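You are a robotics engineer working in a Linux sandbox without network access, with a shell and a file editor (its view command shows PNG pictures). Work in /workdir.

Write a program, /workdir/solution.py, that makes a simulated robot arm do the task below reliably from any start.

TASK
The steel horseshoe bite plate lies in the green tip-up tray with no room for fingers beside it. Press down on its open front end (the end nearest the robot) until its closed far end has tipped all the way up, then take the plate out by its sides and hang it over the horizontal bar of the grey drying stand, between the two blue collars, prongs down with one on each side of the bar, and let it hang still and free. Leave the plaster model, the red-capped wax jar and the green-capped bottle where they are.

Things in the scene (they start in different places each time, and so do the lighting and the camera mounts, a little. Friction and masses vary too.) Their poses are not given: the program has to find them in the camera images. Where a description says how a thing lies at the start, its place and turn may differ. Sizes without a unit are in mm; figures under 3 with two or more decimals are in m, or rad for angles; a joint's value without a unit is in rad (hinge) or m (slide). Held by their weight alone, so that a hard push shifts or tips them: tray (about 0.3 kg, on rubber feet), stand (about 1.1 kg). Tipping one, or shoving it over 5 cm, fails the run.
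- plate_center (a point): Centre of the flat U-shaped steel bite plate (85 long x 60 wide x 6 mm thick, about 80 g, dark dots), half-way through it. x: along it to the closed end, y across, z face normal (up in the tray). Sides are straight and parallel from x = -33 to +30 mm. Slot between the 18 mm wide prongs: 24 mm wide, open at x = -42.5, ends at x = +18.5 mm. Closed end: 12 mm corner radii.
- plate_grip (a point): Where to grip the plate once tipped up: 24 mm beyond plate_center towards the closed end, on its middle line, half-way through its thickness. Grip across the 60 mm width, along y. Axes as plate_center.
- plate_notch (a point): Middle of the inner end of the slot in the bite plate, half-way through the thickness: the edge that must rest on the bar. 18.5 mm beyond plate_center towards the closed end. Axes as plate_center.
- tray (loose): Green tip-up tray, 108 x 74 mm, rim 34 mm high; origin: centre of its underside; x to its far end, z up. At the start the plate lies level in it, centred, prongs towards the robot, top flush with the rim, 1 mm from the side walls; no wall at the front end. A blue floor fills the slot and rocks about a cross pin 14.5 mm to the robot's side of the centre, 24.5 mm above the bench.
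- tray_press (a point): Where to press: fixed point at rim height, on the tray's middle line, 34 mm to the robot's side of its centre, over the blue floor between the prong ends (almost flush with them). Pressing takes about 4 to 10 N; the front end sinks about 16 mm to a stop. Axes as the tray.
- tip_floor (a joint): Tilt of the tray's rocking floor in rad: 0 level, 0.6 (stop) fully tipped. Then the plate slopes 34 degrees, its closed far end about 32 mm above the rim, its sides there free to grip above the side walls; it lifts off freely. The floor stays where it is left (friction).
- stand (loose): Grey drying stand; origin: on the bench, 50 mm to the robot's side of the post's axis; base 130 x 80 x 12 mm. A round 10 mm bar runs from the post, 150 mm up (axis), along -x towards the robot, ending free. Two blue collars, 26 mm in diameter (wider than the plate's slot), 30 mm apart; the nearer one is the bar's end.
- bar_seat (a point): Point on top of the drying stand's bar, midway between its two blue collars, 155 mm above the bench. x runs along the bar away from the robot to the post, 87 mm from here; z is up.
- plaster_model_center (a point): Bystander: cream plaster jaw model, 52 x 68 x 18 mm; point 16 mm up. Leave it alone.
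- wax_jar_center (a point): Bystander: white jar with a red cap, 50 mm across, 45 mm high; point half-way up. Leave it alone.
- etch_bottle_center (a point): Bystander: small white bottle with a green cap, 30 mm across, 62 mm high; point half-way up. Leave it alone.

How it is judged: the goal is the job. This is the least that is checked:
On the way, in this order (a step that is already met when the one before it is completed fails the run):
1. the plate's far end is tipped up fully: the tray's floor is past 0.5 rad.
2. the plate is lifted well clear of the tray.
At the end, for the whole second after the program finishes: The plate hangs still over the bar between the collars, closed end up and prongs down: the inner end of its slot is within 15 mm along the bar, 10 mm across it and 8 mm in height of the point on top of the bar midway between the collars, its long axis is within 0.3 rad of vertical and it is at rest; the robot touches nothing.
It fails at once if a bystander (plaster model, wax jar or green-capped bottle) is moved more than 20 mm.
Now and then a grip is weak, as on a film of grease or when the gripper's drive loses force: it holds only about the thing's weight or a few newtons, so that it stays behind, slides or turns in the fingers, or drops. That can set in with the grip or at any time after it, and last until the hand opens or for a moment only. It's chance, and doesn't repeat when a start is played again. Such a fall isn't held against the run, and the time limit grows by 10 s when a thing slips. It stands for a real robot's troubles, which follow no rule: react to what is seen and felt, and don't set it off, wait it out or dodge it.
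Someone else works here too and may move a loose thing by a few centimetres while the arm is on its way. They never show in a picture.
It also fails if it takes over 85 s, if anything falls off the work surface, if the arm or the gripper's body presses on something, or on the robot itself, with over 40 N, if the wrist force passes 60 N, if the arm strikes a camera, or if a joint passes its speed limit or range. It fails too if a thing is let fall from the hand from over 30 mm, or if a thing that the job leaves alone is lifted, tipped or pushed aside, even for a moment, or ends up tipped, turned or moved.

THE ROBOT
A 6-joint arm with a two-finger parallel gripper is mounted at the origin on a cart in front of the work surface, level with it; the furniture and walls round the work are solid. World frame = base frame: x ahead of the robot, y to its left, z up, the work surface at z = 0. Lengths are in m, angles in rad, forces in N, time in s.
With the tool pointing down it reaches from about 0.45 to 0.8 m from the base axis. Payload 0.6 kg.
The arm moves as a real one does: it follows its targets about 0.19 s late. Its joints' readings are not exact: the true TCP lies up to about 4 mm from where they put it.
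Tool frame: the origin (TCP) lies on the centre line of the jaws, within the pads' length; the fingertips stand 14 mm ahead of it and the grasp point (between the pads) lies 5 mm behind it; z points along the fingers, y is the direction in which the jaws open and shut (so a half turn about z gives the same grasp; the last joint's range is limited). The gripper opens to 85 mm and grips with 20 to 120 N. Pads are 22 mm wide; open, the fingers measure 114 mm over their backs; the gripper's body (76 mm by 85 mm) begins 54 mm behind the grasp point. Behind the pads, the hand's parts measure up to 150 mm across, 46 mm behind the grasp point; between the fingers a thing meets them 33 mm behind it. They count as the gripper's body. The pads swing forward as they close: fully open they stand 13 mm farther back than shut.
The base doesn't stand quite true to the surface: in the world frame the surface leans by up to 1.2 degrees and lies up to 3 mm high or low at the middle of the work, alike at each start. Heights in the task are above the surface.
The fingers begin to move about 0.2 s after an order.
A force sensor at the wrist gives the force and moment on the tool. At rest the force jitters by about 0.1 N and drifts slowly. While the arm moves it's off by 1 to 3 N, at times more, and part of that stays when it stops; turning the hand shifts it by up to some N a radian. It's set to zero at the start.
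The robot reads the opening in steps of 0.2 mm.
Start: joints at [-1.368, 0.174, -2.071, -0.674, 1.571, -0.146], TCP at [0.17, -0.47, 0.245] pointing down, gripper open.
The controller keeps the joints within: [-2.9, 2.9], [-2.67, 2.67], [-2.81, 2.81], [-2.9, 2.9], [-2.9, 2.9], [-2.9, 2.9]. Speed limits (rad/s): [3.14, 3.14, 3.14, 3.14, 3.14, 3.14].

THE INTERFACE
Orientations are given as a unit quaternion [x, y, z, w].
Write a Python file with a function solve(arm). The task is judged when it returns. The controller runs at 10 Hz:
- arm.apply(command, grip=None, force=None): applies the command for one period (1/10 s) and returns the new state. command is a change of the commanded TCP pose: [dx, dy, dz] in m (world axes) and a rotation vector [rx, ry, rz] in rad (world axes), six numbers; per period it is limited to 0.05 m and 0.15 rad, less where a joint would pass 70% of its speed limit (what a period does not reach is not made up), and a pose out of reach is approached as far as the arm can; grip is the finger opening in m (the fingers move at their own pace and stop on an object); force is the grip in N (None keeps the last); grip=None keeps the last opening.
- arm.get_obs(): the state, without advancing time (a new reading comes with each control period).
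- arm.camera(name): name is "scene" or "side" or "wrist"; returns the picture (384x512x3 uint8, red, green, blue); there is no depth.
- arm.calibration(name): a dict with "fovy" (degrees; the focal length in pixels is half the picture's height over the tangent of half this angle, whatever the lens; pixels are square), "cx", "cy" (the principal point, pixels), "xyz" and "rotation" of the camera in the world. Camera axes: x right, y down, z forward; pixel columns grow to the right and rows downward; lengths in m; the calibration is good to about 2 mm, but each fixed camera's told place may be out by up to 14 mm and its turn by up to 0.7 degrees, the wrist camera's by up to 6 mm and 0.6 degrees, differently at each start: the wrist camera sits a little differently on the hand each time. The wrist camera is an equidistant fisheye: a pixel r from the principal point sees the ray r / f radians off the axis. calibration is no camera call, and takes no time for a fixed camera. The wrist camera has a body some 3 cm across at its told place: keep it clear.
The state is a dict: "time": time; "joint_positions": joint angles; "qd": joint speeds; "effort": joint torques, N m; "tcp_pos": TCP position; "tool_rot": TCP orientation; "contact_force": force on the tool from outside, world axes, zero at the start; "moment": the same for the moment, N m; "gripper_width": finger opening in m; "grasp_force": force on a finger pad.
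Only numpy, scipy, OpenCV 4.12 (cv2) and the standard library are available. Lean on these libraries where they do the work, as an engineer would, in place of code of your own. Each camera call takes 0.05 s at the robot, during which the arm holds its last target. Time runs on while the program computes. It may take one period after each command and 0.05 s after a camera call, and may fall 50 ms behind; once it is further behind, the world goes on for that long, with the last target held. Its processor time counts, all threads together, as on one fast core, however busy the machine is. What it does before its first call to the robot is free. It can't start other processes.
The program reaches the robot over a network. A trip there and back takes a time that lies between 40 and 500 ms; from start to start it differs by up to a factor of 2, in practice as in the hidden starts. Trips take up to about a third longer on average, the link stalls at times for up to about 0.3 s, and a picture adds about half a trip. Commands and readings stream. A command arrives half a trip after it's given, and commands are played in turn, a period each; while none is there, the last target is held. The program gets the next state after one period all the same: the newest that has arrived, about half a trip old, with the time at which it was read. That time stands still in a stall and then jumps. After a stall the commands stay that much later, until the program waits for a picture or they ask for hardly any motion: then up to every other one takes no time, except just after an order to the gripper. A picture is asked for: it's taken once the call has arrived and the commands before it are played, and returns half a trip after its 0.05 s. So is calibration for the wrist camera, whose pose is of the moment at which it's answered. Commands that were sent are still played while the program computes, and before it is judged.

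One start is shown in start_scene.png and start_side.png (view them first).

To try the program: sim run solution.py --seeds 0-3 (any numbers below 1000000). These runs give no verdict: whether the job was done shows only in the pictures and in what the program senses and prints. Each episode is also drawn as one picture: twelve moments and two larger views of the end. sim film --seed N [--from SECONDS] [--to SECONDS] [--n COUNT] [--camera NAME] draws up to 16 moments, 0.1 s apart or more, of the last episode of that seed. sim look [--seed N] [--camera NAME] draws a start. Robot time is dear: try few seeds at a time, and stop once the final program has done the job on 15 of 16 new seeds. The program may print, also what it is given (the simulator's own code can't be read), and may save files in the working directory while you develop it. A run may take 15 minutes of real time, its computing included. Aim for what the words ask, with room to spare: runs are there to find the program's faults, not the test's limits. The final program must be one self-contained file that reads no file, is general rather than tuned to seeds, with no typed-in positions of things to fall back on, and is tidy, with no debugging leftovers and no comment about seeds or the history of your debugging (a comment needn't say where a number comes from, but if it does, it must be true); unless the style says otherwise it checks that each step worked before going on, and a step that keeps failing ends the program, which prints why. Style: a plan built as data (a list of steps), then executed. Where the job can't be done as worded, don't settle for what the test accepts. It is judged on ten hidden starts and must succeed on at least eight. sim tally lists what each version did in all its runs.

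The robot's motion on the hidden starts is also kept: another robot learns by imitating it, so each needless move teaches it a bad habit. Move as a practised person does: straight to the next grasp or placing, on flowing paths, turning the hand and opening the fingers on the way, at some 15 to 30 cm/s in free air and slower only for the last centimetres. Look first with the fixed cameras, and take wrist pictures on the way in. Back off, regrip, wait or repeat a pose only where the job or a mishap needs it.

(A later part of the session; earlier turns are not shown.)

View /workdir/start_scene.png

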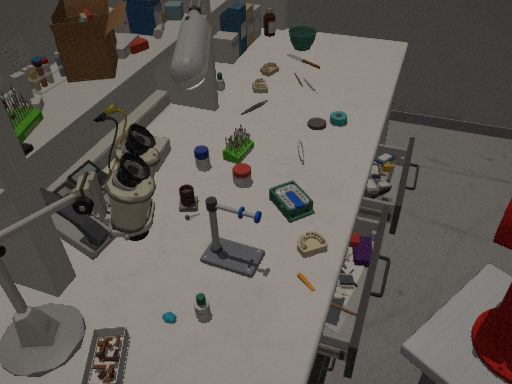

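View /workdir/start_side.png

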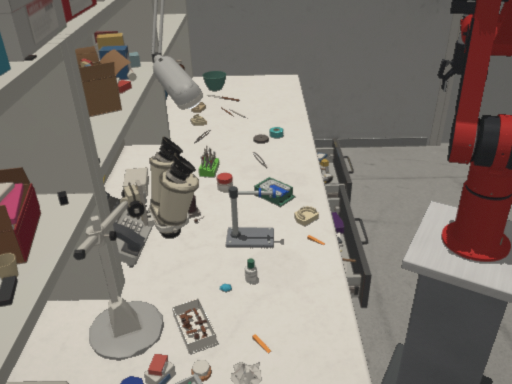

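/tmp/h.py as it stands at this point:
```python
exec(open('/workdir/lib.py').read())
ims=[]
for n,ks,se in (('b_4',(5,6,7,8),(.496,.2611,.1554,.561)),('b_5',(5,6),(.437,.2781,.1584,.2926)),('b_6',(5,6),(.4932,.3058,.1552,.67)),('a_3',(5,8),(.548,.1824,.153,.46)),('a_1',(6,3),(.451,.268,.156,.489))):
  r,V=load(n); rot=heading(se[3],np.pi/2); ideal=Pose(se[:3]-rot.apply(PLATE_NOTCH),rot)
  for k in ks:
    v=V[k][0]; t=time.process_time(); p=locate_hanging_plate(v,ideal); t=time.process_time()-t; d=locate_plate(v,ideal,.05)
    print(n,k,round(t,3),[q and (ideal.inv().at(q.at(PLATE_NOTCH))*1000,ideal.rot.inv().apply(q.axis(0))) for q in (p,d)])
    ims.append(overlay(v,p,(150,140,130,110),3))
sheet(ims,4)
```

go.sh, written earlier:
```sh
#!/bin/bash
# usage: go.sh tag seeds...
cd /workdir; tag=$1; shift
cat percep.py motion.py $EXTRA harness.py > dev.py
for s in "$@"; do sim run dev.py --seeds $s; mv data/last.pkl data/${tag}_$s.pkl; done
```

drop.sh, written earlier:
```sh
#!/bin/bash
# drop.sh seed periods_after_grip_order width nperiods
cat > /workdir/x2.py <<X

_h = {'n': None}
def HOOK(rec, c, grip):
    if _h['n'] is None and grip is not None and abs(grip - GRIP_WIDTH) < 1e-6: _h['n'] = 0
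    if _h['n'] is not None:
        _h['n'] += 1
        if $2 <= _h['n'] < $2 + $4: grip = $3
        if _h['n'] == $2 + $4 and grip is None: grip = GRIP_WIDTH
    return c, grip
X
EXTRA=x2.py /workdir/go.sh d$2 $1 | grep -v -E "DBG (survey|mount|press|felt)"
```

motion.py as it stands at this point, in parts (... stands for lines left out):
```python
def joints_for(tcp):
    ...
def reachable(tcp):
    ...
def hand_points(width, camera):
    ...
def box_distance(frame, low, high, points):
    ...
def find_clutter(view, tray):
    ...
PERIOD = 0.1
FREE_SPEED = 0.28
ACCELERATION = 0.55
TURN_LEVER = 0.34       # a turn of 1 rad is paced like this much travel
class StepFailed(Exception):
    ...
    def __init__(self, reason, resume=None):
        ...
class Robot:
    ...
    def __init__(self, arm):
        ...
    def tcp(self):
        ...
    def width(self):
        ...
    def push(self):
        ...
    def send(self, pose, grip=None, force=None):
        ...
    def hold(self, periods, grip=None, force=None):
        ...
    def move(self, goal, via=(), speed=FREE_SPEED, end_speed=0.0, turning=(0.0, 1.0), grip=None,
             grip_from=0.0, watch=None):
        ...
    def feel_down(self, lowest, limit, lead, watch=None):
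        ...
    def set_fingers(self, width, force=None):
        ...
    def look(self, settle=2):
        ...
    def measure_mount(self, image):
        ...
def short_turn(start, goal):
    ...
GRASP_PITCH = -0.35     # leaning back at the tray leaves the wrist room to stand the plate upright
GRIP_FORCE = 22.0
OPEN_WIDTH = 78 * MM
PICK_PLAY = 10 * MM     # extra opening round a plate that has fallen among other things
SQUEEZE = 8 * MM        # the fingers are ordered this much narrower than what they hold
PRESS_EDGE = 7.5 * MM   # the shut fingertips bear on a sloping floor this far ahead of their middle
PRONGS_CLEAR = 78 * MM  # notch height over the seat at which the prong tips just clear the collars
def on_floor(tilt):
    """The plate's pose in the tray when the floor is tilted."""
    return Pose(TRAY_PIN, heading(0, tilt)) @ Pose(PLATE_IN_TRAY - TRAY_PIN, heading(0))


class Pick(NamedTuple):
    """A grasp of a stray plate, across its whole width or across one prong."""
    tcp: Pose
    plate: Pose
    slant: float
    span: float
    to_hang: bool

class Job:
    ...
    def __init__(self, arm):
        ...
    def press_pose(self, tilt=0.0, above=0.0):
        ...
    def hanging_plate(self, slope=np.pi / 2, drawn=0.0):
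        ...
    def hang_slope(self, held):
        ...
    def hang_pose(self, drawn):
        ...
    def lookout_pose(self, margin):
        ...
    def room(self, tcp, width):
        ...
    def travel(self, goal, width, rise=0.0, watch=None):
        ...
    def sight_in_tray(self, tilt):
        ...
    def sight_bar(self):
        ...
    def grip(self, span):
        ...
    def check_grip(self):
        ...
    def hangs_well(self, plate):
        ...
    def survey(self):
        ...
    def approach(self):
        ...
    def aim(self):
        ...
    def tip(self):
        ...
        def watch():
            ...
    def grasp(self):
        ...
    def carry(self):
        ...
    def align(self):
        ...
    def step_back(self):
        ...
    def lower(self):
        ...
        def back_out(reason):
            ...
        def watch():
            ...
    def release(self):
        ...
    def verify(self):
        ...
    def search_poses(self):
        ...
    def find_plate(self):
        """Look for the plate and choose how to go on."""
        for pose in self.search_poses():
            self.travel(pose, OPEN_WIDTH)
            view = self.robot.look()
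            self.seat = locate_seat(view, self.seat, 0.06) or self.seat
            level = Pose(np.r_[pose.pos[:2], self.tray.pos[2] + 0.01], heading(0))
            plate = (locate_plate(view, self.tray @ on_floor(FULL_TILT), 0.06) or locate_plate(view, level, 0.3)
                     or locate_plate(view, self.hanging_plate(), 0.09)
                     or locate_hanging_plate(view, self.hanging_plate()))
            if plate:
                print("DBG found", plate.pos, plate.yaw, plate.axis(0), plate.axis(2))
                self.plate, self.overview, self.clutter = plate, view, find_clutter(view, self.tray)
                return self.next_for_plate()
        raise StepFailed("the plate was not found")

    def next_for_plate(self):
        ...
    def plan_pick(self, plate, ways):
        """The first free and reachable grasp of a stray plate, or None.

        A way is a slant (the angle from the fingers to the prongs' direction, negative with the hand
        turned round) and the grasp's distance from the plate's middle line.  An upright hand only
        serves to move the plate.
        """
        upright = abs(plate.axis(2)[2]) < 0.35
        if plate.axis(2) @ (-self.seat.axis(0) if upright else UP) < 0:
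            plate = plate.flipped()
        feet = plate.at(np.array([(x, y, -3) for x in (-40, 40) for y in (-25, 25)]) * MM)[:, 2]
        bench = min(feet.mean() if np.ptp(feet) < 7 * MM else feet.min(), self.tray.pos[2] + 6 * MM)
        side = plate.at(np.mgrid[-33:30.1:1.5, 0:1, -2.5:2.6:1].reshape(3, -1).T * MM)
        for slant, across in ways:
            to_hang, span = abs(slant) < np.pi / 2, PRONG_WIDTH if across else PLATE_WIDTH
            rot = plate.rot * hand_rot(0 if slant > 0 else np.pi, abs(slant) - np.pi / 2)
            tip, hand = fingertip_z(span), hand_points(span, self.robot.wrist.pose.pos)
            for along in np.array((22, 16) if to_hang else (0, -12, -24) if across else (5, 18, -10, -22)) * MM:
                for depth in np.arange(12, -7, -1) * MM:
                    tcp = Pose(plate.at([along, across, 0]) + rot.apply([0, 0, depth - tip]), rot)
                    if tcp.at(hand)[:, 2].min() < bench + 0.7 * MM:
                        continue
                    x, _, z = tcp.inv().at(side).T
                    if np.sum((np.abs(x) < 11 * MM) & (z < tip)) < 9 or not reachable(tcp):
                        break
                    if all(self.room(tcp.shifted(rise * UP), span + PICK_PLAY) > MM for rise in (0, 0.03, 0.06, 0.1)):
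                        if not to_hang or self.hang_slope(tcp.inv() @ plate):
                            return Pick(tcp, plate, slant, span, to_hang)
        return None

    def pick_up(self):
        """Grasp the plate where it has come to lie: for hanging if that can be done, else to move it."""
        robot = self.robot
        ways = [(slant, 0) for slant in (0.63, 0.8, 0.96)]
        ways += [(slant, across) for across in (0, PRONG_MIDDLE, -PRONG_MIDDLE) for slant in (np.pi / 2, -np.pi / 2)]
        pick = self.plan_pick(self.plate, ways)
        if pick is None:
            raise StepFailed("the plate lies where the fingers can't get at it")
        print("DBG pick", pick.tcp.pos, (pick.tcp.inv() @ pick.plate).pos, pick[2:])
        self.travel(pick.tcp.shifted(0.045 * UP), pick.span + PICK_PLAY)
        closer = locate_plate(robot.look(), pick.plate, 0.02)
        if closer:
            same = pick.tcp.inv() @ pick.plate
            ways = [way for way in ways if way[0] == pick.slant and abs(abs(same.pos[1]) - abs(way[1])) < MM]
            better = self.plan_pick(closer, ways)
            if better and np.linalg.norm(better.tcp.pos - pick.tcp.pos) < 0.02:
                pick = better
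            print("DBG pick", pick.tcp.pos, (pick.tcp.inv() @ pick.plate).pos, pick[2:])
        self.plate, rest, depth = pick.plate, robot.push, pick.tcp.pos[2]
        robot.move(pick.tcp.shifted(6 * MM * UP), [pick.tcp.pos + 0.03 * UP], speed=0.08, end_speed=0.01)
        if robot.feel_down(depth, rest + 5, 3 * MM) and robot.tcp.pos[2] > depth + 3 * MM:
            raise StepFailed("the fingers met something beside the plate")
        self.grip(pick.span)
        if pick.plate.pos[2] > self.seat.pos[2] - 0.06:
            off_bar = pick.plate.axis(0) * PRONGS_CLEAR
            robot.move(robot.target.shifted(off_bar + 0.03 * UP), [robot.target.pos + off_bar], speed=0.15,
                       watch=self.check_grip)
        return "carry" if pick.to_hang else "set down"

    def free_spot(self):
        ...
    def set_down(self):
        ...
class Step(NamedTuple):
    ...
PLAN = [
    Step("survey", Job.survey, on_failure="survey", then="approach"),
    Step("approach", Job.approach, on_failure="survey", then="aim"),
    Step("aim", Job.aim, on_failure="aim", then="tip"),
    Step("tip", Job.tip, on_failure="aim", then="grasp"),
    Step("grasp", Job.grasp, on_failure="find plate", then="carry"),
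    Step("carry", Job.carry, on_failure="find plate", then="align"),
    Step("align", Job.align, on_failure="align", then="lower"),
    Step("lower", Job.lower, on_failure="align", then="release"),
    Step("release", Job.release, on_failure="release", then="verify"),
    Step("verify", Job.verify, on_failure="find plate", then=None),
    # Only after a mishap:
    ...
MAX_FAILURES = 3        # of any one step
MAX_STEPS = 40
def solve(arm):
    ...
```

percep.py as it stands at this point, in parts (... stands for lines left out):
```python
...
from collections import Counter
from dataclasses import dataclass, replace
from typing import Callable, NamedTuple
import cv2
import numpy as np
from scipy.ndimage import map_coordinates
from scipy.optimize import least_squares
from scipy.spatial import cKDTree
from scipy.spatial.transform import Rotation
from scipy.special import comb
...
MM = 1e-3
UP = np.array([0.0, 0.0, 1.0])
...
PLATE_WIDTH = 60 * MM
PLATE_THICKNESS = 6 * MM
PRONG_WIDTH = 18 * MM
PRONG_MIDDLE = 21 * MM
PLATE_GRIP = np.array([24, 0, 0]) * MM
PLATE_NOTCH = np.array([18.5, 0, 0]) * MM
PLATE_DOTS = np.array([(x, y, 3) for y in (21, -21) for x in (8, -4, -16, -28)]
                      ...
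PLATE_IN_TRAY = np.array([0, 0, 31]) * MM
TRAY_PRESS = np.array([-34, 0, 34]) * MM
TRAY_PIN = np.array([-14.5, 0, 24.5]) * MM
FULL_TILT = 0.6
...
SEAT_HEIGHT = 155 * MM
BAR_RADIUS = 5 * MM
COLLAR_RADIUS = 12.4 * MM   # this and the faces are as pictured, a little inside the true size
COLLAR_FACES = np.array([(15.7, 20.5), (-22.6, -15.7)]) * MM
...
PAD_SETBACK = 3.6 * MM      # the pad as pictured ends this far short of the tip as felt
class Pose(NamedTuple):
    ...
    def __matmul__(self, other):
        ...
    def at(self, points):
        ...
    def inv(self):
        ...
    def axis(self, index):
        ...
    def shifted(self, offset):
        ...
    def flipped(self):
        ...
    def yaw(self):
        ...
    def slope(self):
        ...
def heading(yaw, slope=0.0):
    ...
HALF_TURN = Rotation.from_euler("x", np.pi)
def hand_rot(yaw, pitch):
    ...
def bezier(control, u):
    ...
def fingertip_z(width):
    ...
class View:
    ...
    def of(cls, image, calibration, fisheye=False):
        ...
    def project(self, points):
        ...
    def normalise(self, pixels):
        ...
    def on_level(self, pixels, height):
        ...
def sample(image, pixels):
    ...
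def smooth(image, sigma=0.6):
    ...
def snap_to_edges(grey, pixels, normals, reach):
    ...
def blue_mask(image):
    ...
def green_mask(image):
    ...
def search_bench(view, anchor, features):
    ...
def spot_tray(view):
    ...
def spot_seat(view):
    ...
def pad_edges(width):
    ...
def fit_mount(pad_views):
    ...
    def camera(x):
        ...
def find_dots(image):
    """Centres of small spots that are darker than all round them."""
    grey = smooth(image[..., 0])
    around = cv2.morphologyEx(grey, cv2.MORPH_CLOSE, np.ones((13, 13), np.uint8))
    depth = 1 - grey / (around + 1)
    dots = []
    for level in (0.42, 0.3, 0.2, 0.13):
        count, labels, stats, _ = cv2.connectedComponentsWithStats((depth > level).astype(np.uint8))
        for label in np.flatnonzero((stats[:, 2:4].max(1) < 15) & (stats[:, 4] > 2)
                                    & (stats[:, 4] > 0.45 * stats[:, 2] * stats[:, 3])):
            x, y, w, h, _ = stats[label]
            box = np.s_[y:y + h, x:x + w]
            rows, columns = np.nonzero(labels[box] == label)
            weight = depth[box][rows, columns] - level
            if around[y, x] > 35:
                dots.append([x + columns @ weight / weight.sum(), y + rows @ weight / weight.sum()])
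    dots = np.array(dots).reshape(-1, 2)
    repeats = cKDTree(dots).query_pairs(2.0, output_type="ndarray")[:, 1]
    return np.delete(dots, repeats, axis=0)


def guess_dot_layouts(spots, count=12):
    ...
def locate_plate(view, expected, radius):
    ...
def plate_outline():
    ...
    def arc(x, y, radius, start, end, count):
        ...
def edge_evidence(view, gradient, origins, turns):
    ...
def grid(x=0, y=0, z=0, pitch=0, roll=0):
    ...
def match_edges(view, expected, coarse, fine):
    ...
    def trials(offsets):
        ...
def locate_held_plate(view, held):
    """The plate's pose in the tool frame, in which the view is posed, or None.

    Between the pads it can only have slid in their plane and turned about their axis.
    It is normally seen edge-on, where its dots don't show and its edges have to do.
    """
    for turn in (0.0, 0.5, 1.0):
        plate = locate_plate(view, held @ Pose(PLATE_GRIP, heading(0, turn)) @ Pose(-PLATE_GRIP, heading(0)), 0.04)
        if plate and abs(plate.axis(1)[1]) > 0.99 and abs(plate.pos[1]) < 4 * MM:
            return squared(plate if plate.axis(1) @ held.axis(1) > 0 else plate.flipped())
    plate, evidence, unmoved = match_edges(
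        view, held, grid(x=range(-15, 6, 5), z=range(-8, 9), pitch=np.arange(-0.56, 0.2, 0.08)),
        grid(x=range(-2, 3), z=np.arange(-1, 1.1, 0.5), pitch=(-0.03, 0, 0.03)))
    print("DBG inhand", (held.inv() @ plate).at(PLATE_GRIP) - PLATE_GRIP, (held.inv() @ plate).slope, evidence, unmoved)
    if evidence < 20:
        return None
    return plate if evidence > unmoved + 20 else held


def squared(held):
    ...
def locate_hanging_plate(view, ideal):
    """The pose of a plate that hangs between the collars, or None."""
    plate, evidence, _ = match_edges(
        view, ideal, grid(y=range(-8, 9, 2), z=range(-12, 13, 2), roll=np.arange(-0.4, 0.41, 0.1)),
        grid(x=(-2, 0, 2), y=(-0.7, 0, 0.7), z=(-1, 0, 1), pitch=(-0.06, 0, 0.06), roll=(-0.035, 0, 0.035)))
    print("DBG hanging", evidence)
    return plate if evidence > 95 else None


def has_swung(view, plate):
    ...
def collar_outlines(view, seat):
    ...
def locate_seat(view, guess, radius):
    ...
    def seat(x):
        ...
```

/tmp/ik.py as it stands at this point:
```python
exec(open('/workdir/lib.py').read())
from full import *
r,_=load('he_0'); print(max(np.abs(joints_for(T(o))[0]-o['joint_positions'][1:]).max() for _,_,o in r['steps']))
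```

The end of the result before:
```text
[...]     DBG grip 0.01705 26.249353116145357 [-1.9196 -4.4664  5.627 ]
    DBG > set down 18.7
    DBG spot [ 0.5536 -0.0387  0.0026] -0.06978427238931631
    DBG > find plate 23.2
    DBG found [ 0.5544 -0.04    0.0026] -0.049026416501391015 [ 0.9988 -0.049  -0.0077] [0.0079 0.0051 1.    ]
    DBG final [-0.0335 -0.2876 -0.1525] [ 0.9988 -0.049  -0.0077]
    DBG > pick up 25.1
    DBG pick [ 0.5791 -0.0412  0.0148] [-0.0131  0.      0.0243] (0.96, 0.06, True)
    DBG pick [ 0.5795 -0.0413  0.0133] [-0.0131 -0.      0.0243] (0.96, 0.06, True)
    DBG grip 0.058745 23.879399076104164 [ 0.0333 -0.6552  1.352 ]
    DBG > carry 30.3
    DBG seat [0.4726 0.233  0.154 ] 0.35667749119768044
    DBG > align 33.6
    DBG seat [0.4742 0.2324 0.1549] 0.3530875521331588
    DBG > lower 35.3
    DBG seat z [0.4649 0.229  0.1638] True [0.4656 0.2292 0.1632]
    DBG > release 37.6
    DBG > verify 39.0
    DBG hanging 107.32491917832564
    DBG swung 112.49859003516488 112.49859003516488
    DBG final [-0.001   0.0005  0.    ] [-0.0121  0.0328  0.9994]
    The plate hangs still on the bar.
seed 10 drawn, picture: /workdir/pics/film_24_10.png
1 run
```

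```bash
cd /workdir; python3 - <<'E'
s=open('motion.py').read()
def rep(a,b):
    global s
    assert s.count(a)==1,a
    s=s.replace(a,b)
rep('''                     or locate_plate(view, self.hanging_plate(), 0.09)
                     or locate_hanging_plate(view, self.hanging_plate()))
''','''                     or locate_plate(view, self.hanging_plate(), 0.09))
            if plate is None:
                hanging = locate_hanging_plate(view, self.hanging_plate())
                if hanging and self.hangs_well(hanging):
                    return "verify"
''')
rep("            if plate:\n                print(\"DBG found\"","            else:\n                print(\"DBG found\"")
open('motion.py','w').write(s)
s=open('percep.py').read()
rep("evidence > 95","evidence > 60")
open('percep.py','w').write(s)
E
cat > x1.py <<'E'

CASES = [(0.12, 0.0), (0.24, 0.004), (0.55, 0.0), (0.0, 0.009), (0.9, 0.003)]
_release = Job.release
def _verify(job):
    if not CASES: return Job.verify(job)
    turn, slide = CASES.pop(0); r = job.robot
    rot = hand_rot(job.seat.yaw, 0.635 - turn); plate = job.hanging_plate()
    goal = Pose(plate.at(PLATE_GRIP + [slide, 0, 0]) + rot.apply([0, 0, .0025]), rot)
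    r.move(goal, [goal.pos + .03 * UP]); job.plate = plate; job.grip(PLATE_WIDTH)
    true = job.held; job.held = job.nominal
    c = job.held.inv() @ true; print("TRUE change", c.at(PLATE_GRIP) - PLATE_GRIP, c.slope)
    r.move(r.target.shifted(.1 * UP)); return "carry"
def _grasp(job):
    Job.grasp(job); job.nominal = job.held
PLAN[9] = PLAN[9]._replace(action=_verify); PLAN[4] = PLAN[4]._replace(action=_grasp); MAX_STEPS = 80
E
EXTRA=x1.py ./go.sh t 11 | grep -v -E "DBG (survey|mount|press|felt|tray)"; python3 - <<'E'
exec(open('/workdir/lib.py').read())
r,V=load('t_11'); sheet([overlay(v,None,(110,130,230,220),2) for v,o in V[3:]],4)
E
```

View /tmp/m.png

```text
seed 11: ran (71.29 s, 0.66 s of it while the program computed)
  peaks (forces smoothed over 0.04 s; joint_speed as a share of its limit): {'wrist_N': 28.88, 'joint_speed': 0.56}
  printed:
    DBG > survey 0.0
    DBG > approach 0.0
    DBG > aim 4.2
    DBG > tip 5.5
    DBG > grasp 8.6
    DBG grip 0.05921 26.80536389350891 [-0.5673  0.0157  2.487 ]
    DBG > carry 10.4
    DBG inhand [ 0.003 -0.    -0.001] 0.030000000000000006 97.66295916977126 96.95731853963738
    DBG seat [0.5307 0.2292 0.153 ] 0.4660691603433357
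    DBG > align 13.1
    DBG inhand [-0.001   0.     -0.0015] 0.04999999999999989 119.64271767642063 116.93894867052165
    DBG seat [0.53   0.2283 0.1539] 0.4615767054915594
    DBG > lower 14.7
    DBG seat z [0.5308 0.2287 0.1586] True [0.5306 0.2288 0.1595]
    DBG > release 16.7
    DBG > verify 18.1
    DBG grip 0.05921 28.348342180252075 [-0.1839  0.0504  0.9263]
    TRUE change [ 0.0018 -0.      0.0001] 0.11761143442859381
    DBG > carry 20.6
    DBG inhand [ 0.002  0.    -0.001] 0.10999999999999993 121.45600434669089 111.8761812168922
    DBG seat [0.5295 0.2276 0.1528] 0.46877193185281185
    DBG > align 22.0
    DBG inhand [ 0.005 -0.    -0.   ] 0.030000000000000006 118.59837765218478 113.66532870571673
    DBG seat [0.5301 0.2284 0.1535] 0.46463648151643
    DBG > lower 23.4
    DBG seat z [0.5308 0.2288 0.1582] True [0.5308 0.2289 0.1566]
    DBG > release 25.7
    DBG > verify 27.1
    DBG grip 0.059055 27.425975874066353 [-0.4928  0.2859  1.458 ]
    TRUE change [-0.0021  0.     -0.0007] 0.23672693914000334
    DBG > carry 29.7
    DBG inhand [ 0.003   0.     -0.0025] 0.21000000000000016 198.05828878635901 114.8068694003075
    The plate has moved in the fingers; allowing for it.
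    DBG change [ 0.003   0.     -0.0025] 0.21000000000000016
    DBG seat [0.5295 0.2277 0.1528] 0.46941520654196855
    DBG > align 31.0
    DBG inhand [-0.      0.      0.0005] 0.0 173.22854696134675 173.22854696134675
    'align' failed: the collars or the held plate were not seen; going on from 'step back'.
    DBG > step back 32.2
    DBG inhand [0. 0. 0.] 0.0 197.3926551992372 197.3926551992372
    DBG seat [0.5292 0.2281 0.1507] 0.4682748595838854
    DBG > align 33.6
    DBG inhand [-0.      0.      0.0005] 0.0 154.15916958397338 154.15916958397338
    DBG > lower 35.1
    DBG seat z [0.527  0.227  0.1528] True [0.527  0.2267 0.1601]
    DBG > release 37.2
    DBG > verify 38.6
    DBG grip 0.059365 26.195152108557522 [ 0.2155 -0.0466  1.2785]
    TRUE change [ 0.0022 -0.      0.0005] 0.5470471810921161
    DBG > carry 41.3
    The plate has moved in the fingers; allowing for it.
    DBG change [ 0.005  -0.      0.0022] 0.5321090117803055
    DBG seat [0.5296 0.2278 0.1531] 0.4693693792212003
    DBG > align 42.8
    DBG seat [0.5295 0.2282 0.1507] 0.4663087077744242
    DBG > lower 44.0
    DBG seat z [0.5291 0.2281 0.1496] True [0.5301 0.2285 0.1529]
    DBG > release 47.2
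    DBG > verify 48.6
    DBG grip 0.059055 27.635044595226645 [ 0.6968 -0.0014  2.1461]
    TRUE change [-0.0094 -0.      0.0019] -0.005594319451200475
    DBG > carry 51.5
    DBG inhand [-0.007  0.     0.   ] 3.42113882891801e-49 102.34223764128564 101.83632196828498
    DBG seat [0.5296 0.2277 0.1525] 0.46946204765512783
    DBG > align 53.1
    DBG inhand [-0.003  0.    -0.   ] 3.42113882891801e-49 114.22910747220297 113.11310717057829
    DBG seat [0.5301 0.2284 0.1537] 0.46184489915619015
    DBG > lower 54.6
    DBG seat z [0.5309 0.2288 0.1584] True [0.531  0.2288 0.1647]
    DBG > release 55.9
    DBG > verify 57.2
    DBG grip 0.05921 26.688248366117477 [ 0.0912 -0.1393  0.0614]
    TRUE change [ 0.0006  0.     -0.0016] 0.8976806951963824
    DBG > carry 60.6
    The plate has moved in the fingers; allowing for it.
    DBG change [ 0.0011  0.     -0.0015] 0.8829175129366108
    DBG seat [0.5293 0.2276 0.1524] 0.46994938617878196
    DBG > align 62.5
    DBG seat [0.5285 0.2281 0.1509] 0.45650337448113215
    DBG > lower 64.3
    DBG seat z [0.5268 0.2273 0.1557] True [0.5277 0.2277 0.1587]
    DBG > release 67.9
    DBG > verify 69.3
    DBG hanging 137.94340509196275
    DBG swung 153.00362503118035 153.00362503118035
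    DBG final [ 0.001  -0.0013  0.002 ] [0. 0. 1.]
    The plate hangs still on the bar.
seed 11 drawn, picture: /workdir/pics/film_25_11.png
1 run
```

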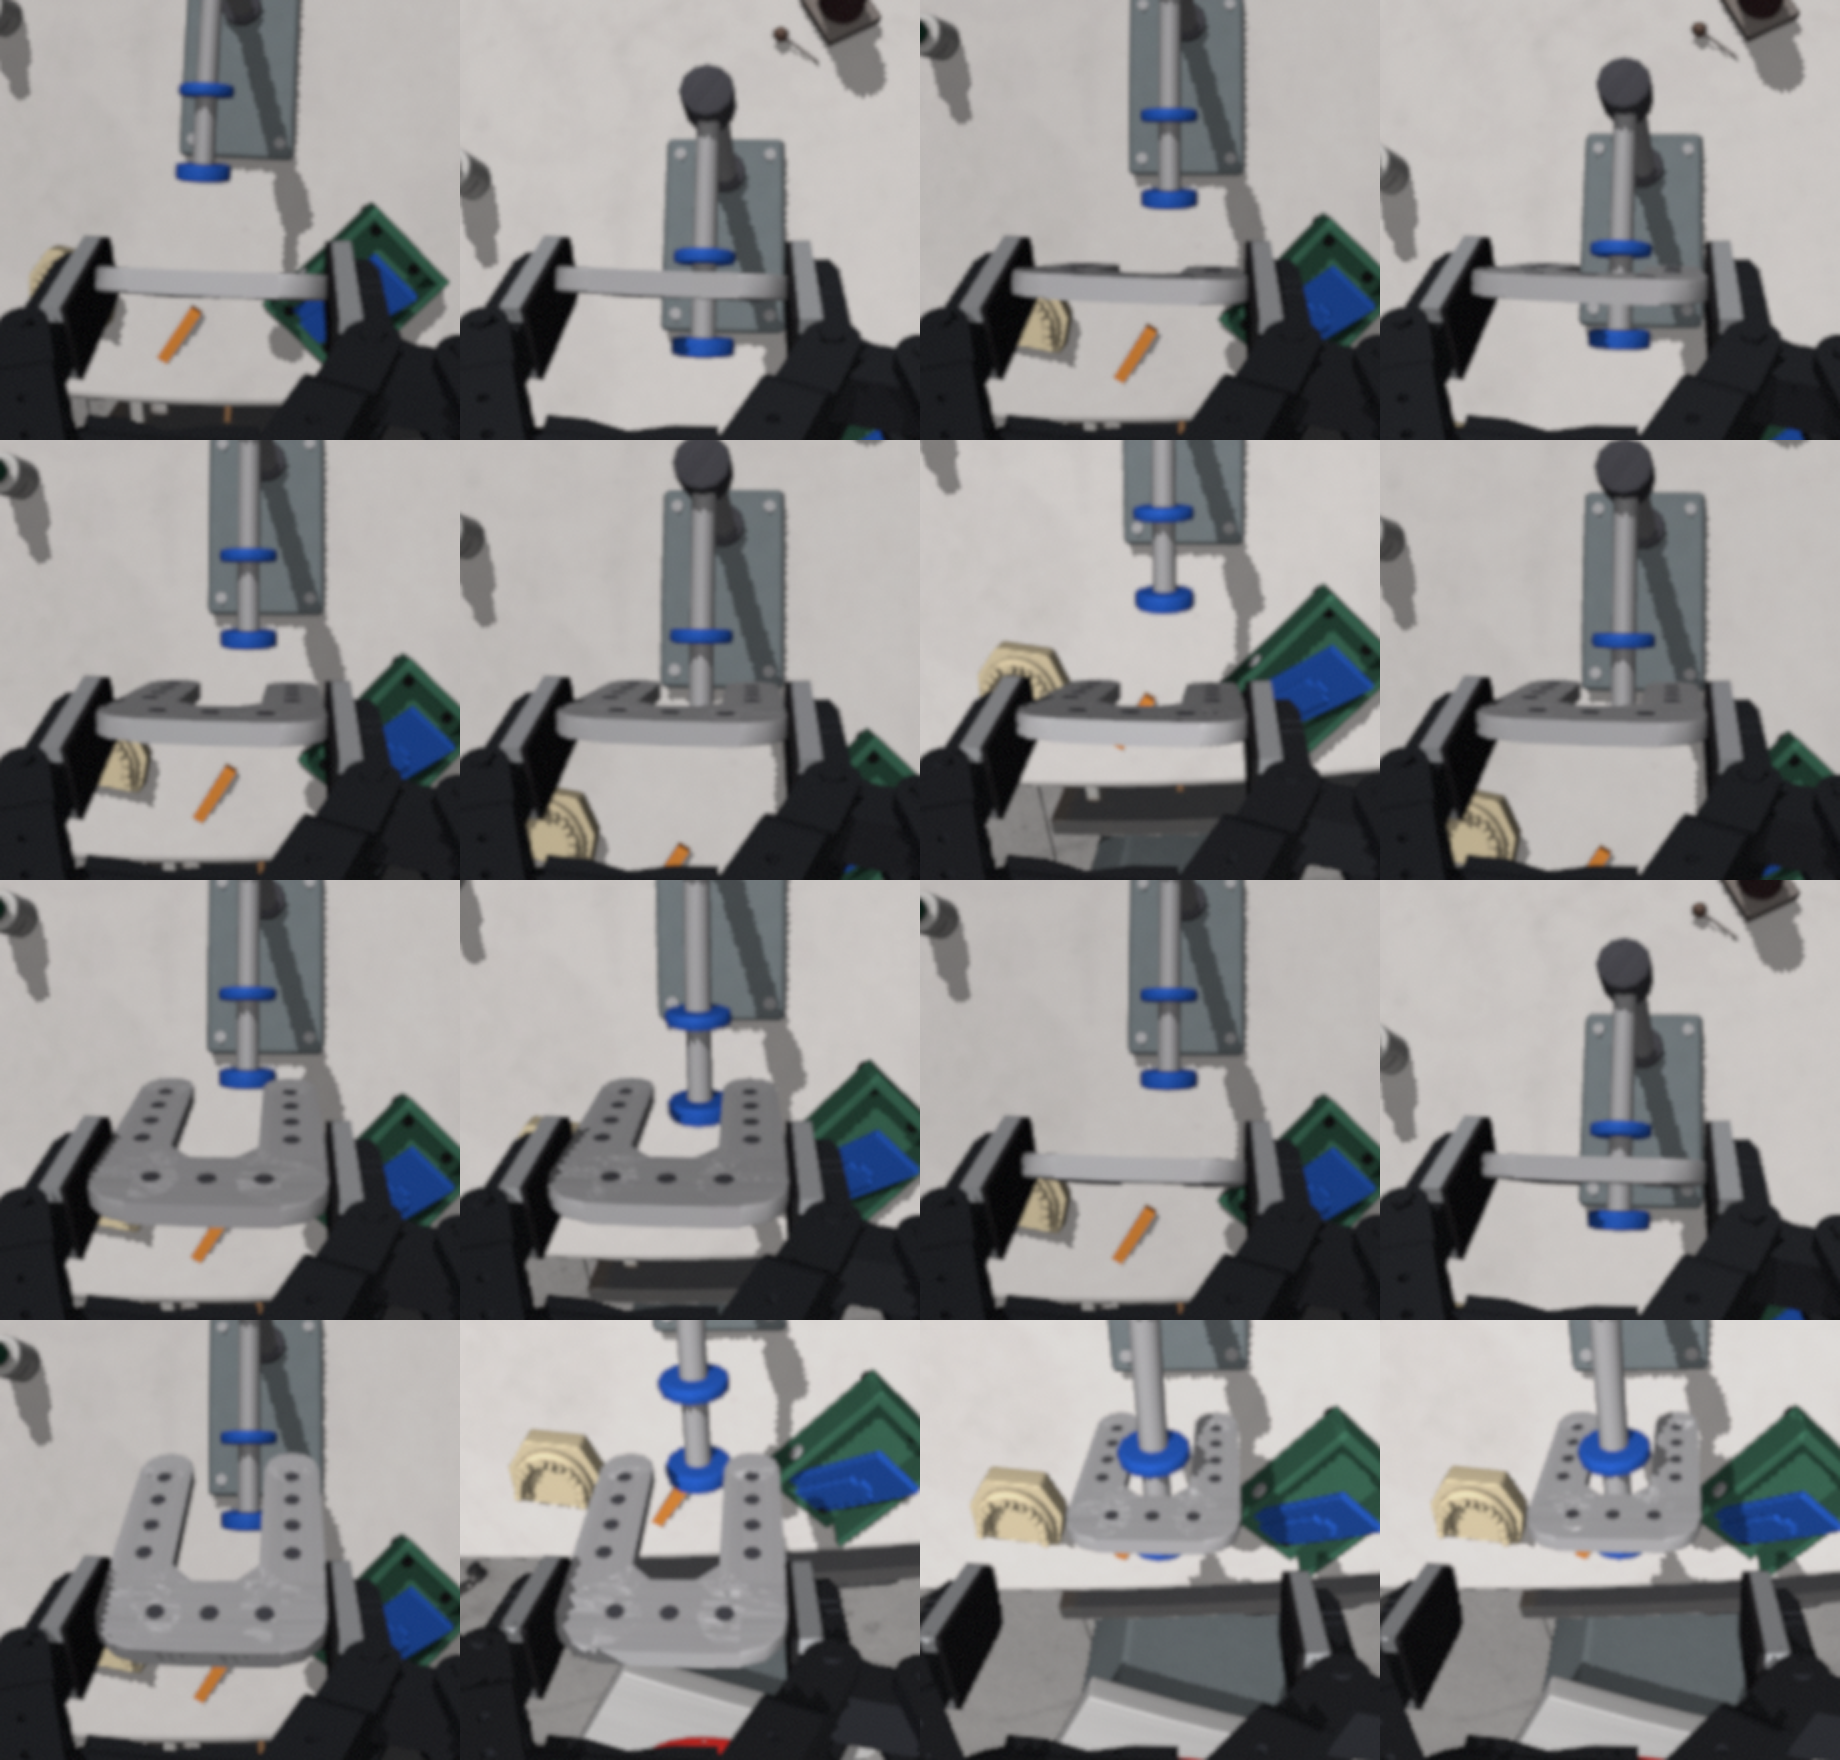

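```bash
cd /workdir; python3 - <<'E'
s=open('percep.py').read()
def rep(a,b):
    global s
    assert s.count(a)==1,a
    s=s.replace(a,b)
rep('''    return plate if evidence > unmoved + 20 else held
''','''    plate = plate if evidence > unmoved + 20 else held
    slide = slide_on_pad(view, plate)
    print("DBG slide", slide)
    return plate.shifted(slide * plate.axis(0)) if abs(slide) > 3 * MM else plate


def slide_on_pad(view, plate):
    """How far the plate has slid along its length, from where its corner ends against the far pad."""
    side = -np.sign(view.pose.pos[1] * plate.axis(1)[1])
    corner = np.array([(34.8, 28.9 * side, z) for z in (-1.5, 0, 1.5)]) * MM
    pixels = view.project(plate.at(corner))
    per_mm = view.project(plate.at(corner + [MM, 0, 0]))[:, 0] - pixels[:, 0]
    outward = np.outer(np.sign(per_mm), [1, 0])
    ends, found = snap_to_edges(smooth(view.image.mean(2)), pixels - 4 * outward, outward, 9.0)
    return np.median((ends[:, 0] - pixels[:, 0]) / per_mm) * MM if found.all() else 0.0
''')
open('percep.py','w').write(s)
E
cat > /tmp/h.py <<'E'
exec(open('/workdir/lib.py').read())
held=Pose(np.array([-.0149,0,.0188]),(hand_rot(0,-.35).inv()*heading(0,.582)))
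for n,ks in (('b_4',(3,4)),('b_5',(3,4)),('b_6',(3,4)),('c_8',(3,4)),('c_9',(3,4)),('d9_7',(4,5)),('t_11',(3,4,5,6,7,8,13,14))):
    r,V=load(n)
    print(n,np.array([slide_on_pad(replace(V[k][0],pose=T(V[k][1]).inv()@V[k][0].pose),held) for k in ks])*1000)
E
OMP_NUM_THREADS=1 python3 /tmp/h.py
```

```text
b_4 [0.36 0.58]
b_5 [1.02 1.06]
b_6 [1.25 1.27]
c_8 [1.38 1.4 ]
c_9 [1.21 1.26]
d9_7 [3.79 3.84]
t_11 [ 0.66  0.58  3.66  3.38 -0.15 -0.22 -4.92 -4.98]
```

```bash
cd /workdir; sed -i 's/(34.8, 28.9 \* side, z)/(34.8, 29.15 * side, z)/' percep.py; ./drop.sh 9 47 0.063 1 | grep -v -E "tray|inhand";  ./drop.sh 12 40 0.063 1| grep -v -E "tray|inhand"
```

```text
seed 9: ran (20.49 s, 0.38 s of it while the program computed)
  peaks (forces smoothed over 0.04 s; joint_speed as a share of its limit): {'wrist_N': 21.59, 'joint_speed': 0.55}
  printed:
    DBG > survey 0.0
    DBG > approach 0.0
    DBG > aim 4.7
    DBG > tip 6.0
    DBG > grasp 9.4
    DBG grip 0.05921 27.478003576397896 [-1.4816  0.2338  2.7199]
    DBG > carry 11.2
    DBG slide 0.00015309510546984944
    DBG seat [0.466  0.3112 0.1537] 0.2013540716560737
    DBG > align 14.2
    DBG slide 0.0002005667177509681
    DBG seat [0.4672 0.3101 0.1557] 0.19179073574460456
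    DBG > lower 15.7
    'lower' failed: the plate slipped out of the fingers; going on from 'find plate'.
    DBG > find plate 16.4
    DBG found [0.4615 0.3096 0.1363] -2.944279593510518 [-0.0061  0.0898  0.9959] [ 0.9807  0.195  -0.0115]
    DBG final [-0.0055  0.0023 -0.001 ] [-0.0061  0.0898  0.9959]
    DBG > verify 18.3
    DBG hanging 168.48184178035396
    DBG swung 171.1732913649156 171.1732913649156
    DBG final [-0.007   0.002  -0.0019] [-0.0257  0.1321  0.9909]
    The plate hangs still on the bar.
seed 9 drawn, picture: /workdir/pics/film_26_9.png
1 run
seed 12: ran (39.73 s, 1.24 s of it while the program computed)
  peaks (forces smoothed over 0.04 s; joint_speed as a share of its limit): {'wrist_N': 26.2, 'joint_speed': 0.51}
  printed:
    DBG > survey 0.0
    DBG > approach 0.0
    DBG > aim 4.4
    DBG > tip 5.7
    DBG > grasp 8.8
    DBG grip 0.05921 26.891286559402943 [-1.0293  0.0521  2.103 ]
    DBG > carry 10.6
    DBG slide -0.0004924437724653582
    DBG seat [0.5762 0.1831 0.1525] 0.4500106755924276
    DBG > align 13.1
    DBG slide -0.0005069853837228356
    DBG seat [0.5765 0.1824 0.1534] 0.44541572913438515
    DBG > lower 14.5
    'lower' failed: the plate slipped out of the fingers; going on from 'find plate'.
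    DBG > find plate 14.8
    DBG hanging 56.545487353693204
    DBG hanging 50.256341590262124
    DBG hanging 39.181643320454924
    DBG hanging 55.696016744751674
    'find plate' failed: the plate was not found; going on from 'find plate'.
    DBG > find plate 22.6
    DBG hanging 78.85044202884579
    DBG final [-0.005   0.0044 -0.0015] [-0.1775  0.3822  0.9069]
    DBG hanging 53.907707211382615
    DBG hanging 50.15067250490475
    DBG hanging 55.115125914427225
    'find plate' failed: the plate was not found; going on from 'find plate'.
    DBG > find plate 30.4
    DBG hanging 78.28413447903995
    DBG final [-0.0013  0.003   0.0025] [-0.1247  0.4064  0.9051]
    DBG hanging 50.567806776919724
    DBG hanging 57.99990065123872
    DBG hanging 56.85354376577355
    Giving up: 'find plate' keeps failing: the plate was not found.
seed 12 drawn, picture: /workdir/pics/film_27_12.png
1 run
```

```bash
cd /workdir; python3 - <<'E'
exec(open('/workdir/lib.py').read())
ims=[]
r,V=load('d40_12')
for k in (5,7,9):
    v=V[k][0]; u=v.project(np.array([.5765,.1824,.14])).astype(int); big=overlay(v,None,(u[0]-70,u[1]-55,140,110),4)
    for p in (find_dots(v.image)-[u[0]-70,u[1]-55]+.5)*4: cv2.circle(big,tuple(p.astype(int)),2,(255,0,0),-1)
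    ims.append(big)
sheet(ims,3)
E
```

View /tmp/m.png

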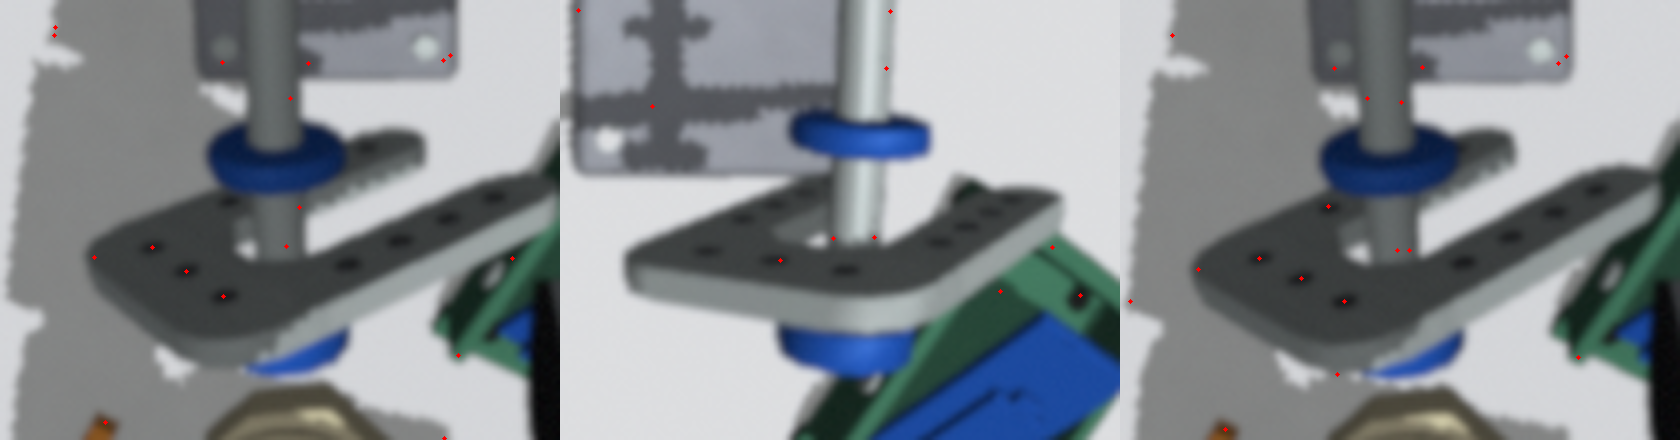

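```bash
cd /workdir; python3 - <<'E'
s=open('percep.py').read()
def rep(a,b):
    global s
    assert s.count(a)==1,a
    s=s.replace(a,b)
rep('''    around = cv2.morphologyEx(grey, cv2.MORPH_CLOSE, np.ones((13, 13), np.uint8))
    depth = 1 - grey / (around + 1)
    dots = []
    for level in (0.42, 0.3, 0.2, 0.13):
        count, labels''','''    dots = []
    for size, level in ((13, 0.42), (13, 0.3), (13, 0.2), (7, 0.25), (7, 0.13)):
        around = cv2.morphologyEx(grey, cv2.MORPH_CLOSE, np.ones((size, size), np.uint8))
        depth = 1 - grey / (around + 1)
        _, labels''')
rep('''    plate, evidence, _ = match_edges(
        view, ideal, grid(y=range(-8, 9, 2), z=range(-12, 13, 2), roll=np.arange(-0.4, 0.41, 0.1)),
        grid(x=(-2, 0, 2), y=(-0.7, 0, 0.7), z=(-1, 0, 1), pitch=(-0.06, 0, 0.06), roll=(-0.035, 0, 0.035)))
''','''    coarse = grid(y=(-2, 0, 2), z=range(-12, 13, 2), roll=np.arange(-0.8, 0.81, 0.1))
    # A plate that hangs askew has shifted sideways and sunk, with the bar towards a corner of its slot.
    roll = coarse[:, 5]
    coarse[:, :2] += np.c_[-14 * roll ** 2, 18 * np.sin(roll)] * MM
    plate, evidence, _ = match_edges(view, ideal, coarse, grid(
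        x=(-2, 0, 2), y=(-0.7, 0, 0.7), z=(-1, 0, 1), pitch=(-0.06, 0, 0.06), roll=(-0.035, 0, 0.035)))
''')
open('percep.py','w').write(s)
s=open('motion.py').read()
rep('''                     or locate_plate(view, self.hanging_plate(), 0.09))
            if plate is None:
                hanging = locate_hanging_plate(view, self.hanging_plate())
                if hanging and self.hangs_well(hanging):
                    return "verify"
            else:
''','''                     or locate_plate(view, self.hanging_plate(), 0.09)
                     or locate_hanging_plate(view, self.hanging_plate()))
            if plate:
''')
rep('''    span: float
    to_hang: bool
''','''    across: float
    opening: float

    @property
    def span(self):
        return PRONG_WIDTH if self.across else PLATE_WIDTH

    @property
    def to_hang(self):
        return abs(self.slant) < np.pi / 2

    def above(self, distance):
        """The hand drawn back upwards, in the plane between its fingers."""
        up = UP - self.tcp.axis(1) * self.tcp.axis(1)[2]
        return self.tcp.shifted(distance * up / np.linalg.norm(up))
''')
a=s.index("                    if all(self.room(tcp.shifted(rise"); b=s.index("    def pick_up")
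s=s[:a]+'''                    for play in (18 * MM, PICK_PLAY) if span == PLATE_WIDTH else (PICK_PLAY,):
                        pick = Pick(tcp, plate, slant, across, span + play)
                        if (all(self.room(pick.above(rise), pick.opening) > MM for rise in (0, 0.03, 0.06, 0.1))
                                and (not to_hang or self.hang_slope(tcp.inv() @ plate))):
                            return pick
        return None

'''+s[b:]
a=s.index("        self.travel(pick.tcp.shifted(0.045"); b=s.index("        if robot.feel_down(depth")
s=s[:a]+'''        self.travel(pick.above(0.045), pick.opening)
        view = robot.look()
        seat = self.seat
        closer = locate_plate(view, pick.plate, 0.05)
        if closer:
            better = self.plan_pick(closer, [(pick.slant, pick.across), (pick.slant, -pick.across)])
            if better is None or np.linalg.norm(better.tcp.pos - pick.tcp.pos) > 0.015:
                raise StepFailed("the plate is not where it was")
            pick = better
            print("DBG pick", pick.tcp.pos, (pick.tcp.inv() @ pick.plate).pos, pick[2:])
        elif on_bar:
            self.seat = locate_seat(view, seat, 0.06) or seat
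            if np.linalg.norm((self.seat.pos - seat.pos)[:2]) > 6 * MM:
                raise StepFailed("the stand has been moved")
        self.plate, rest, depth = pick.plate, robot.push, pick.tcp.pos[2]
        robot.move(pick.tcp.shifted(5 * MM * UP), [pick.above(0.035).pos, pick.above(0.015).pos],
                   speed=0.08, end_speed=0.01, grip=pick.opening)
'''+s[b:]
rep("        if pick.plate.pos[2] > self.seat.pos[2] - 0.06:","        if on_bar:")
rep("        pick = self.plan_pick(self.plate, ways)\n","        on_bar = self.plate.pos[2] > self.seat.pos[2] - 0.06\n        pick = self.plan_pick(self.plate, ways[:3] if on_bar else ways)\n")
open('motion.py','w').write(s)
E
cat > /tmp/h.py <<'E'
exec(open('/workdir/lib.py').read())
ims=[]
for n,ks,se in (('d40_12',(5,6,7,9),(.5765,.1824,.1534,.445)),('d43_9',(5,),(.466,.3112,.1537,.2)),('b_4',(5,6),(.496,.2611,.1554,.561)),('c_9',(5,6),(.4672,.3101,.1556,.19)),('a_1',(6,3),(.451,.268,.156,.489)),('d22_8',(3,),(.5643,.2349,.1527,.31))):
  r,V=load(n); rot=heading(se[3],np.pi/2); ideal=Pose(se[:3]-rot.apply(PLATE_NOTCH),rot)
  for k in ks:
    v=V[k][0]; t=time.process_time(); p=locate_hanging_plate(v,ideal); t1=time.process_time(); d=locate_plate(v,ideal,.05)
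    print(n,k,round(t1-t,3),round(time.process_time()-t1,3),[q and (ideal.inv().at(q.at(PLATE_NOTCH))*1000,ideal.rot.inv().apply(q.axis(0))) for q in (p,d)])
E
OMP_NUM_THREADS=1 python3 /tmp/h.py;  ./drop.sh 12 40 0.063 1| grep -v -E "tray|inhand"
```

```text
DBG hanging 163.00360896416555
d40_12 5 0.078 0.027 [(array([9.35, 9.54, 6.  ]), array([0.67, 0.74, 0.  ])), (array([14.5 ,  7.75,  3.88]), array([0.62, 0.78, 0.07]))]
DBG hanging 45.03926495777058
d40_12 6 0.069 0.022 [None, None]
DBG hanging 132.69211732093245
d40_12 7 0.067 0.035 [(array([12.43,  9.76,  6.31]), array([ 0.82,  0.56, -0.06])), None]
DBG hanging 168.66968378379119
d40_12 9 0.068 0.042 [(array([12.93,  8.75,  5.  ]), array([0.76, 0.64, 0.  ])), (array([14.8 ,  8.98,  4.37]), array([0.7 , 0.71, 0.07]))]
DBG hanging 188.8802102735201
d43_9 5 0.066 0.048 [(array([13.06,  7.21,  6.  ]), array([ 0.74,  0.67, -0.  ])), (array([17.29,  6.25,  3.98]), array([ 0.79,  0.62, -0.03]))]
DBG hanging 177.62931319633702
b_4 5 0.06 0.025 [(array([16.5, -0. , -1. ]), array([ 1.,  0., -0.])), (array([18.8 , -0.06, -2.02]), array([ 1.  , -0.02, -0.02]))]
DBG hanging 146.6776902255103
b_4 6 0.052 0.038 [(array([18.51, -0.51, -0.67]), array([ 1.  , -0.03, -0.06])), None]
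DBG hanging 151.13350206027084
c_9 5 0.057 0.022 [(array([20.5, -1.3,  1. ]), array([ 1., -0.,  0.])), None]
DBG hanging 149.17395801979154
c_9 6 0.051 0.021 [(array([18.5, -1.3,  0. ]), array([ 1., -0.,  0.])), None]
DBG hanging 162.3045126032207
a_1 6 0.059 0.043 [(array([20.5 , -1.81,  0.  ]), array([ 1.  , -0.03,  0.  ])), (array([17.44, -0.23, -1.08]), array([ 1.  ,  0.  , -0.01]))]
DBG hanging -34.97321823780496
a_1 3 0.046 0.017 [None, None]
DBG hanging -32.077754333895854
d22_8 3 0.043 0.015 [None, None]
seed 12: ran (33.26 s, 0.49 s of it while the program computed)
  peaks (forces smoothed over 0.04 s; joint_speed as a share of its limit): {'wrist_N': 26.27, 'joint_speed': 0.51}
  printed:
    DBG > survey 0.0
    DBG > approach 0.0
    DBG > aim 4.4
    DBG > tip 5.7
    DBG > grasp 8.8
    DBG grip 0.05921 26.842433139681816 [-1.6583 -0.0437  2.154 ]
    DBG > carry 10.6
    DBG slide -0.0004593883814098702
    DBG seat [0.5762 0.1831 0.1524] 0.44922937350202297
    DBG > align 13.1
    DBG slide -0.00045706172452367595
    DBG seat [0.5765 0.1824 0.1532] 0.44670227286686753
    DBG > lower 14.6
    'lower' failed: the plate slipped out of the fingers; going on from 'find plate'.
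    DBG > find plate 14.8
    DBG hanging 109.98223692762672
    DBG found [0.5722 0.1755 0.1298] 0.4822996554407551 [-0.2723  0.691   0.6696] [-0.9104 -0.4103  0.0532]
    DBG final [-0.0043  0.0088 -0.0071] [-0.2723  0.691   0.6696]
    DBG > pick up 16.7
    DBG pick [0.5684 0.1898 0.1429] [-0.013   0.      0.0149] (0.63, 0, 0.078)
    DBG grip 0.059365 30.55927975103259 [ 0.468  -2.142   5.0957]
    DBG > carry 22.8
    DBG slide 0.0019407694805756992
    The plate has moved in the fingers; allowing for it.
    DBG change [ 0.006   0.     -0.0005] 0.07999999999999996
    DBG seat [0.5717 0.1903 0.153 ] 0.3457712217827975
    DBG > align 25.0
    DBG slide 0.0015931754720047819
    DBG seat [0.5718 0.1906 0.1532] 0.3350488090082008
    DBG > lower 26.5
    DBG seat z [0.5717 0.1906 0.1475] True [0.5719 0.1909 0.1447]
    DBG > release 29.9
    DBG > verify 31.4
    DBG hanging 149.26956074501487
    DBG swung 146.9353772646051 146.9353772646051
    DBG final [ 0.     -0.0005  0.002 ] [ 0.0115 -0.033   0.9994]
    The plate hangs still on the bar.
seed 12 drawn, picture: /workdir/pics/film_28_12.png
1 run
```

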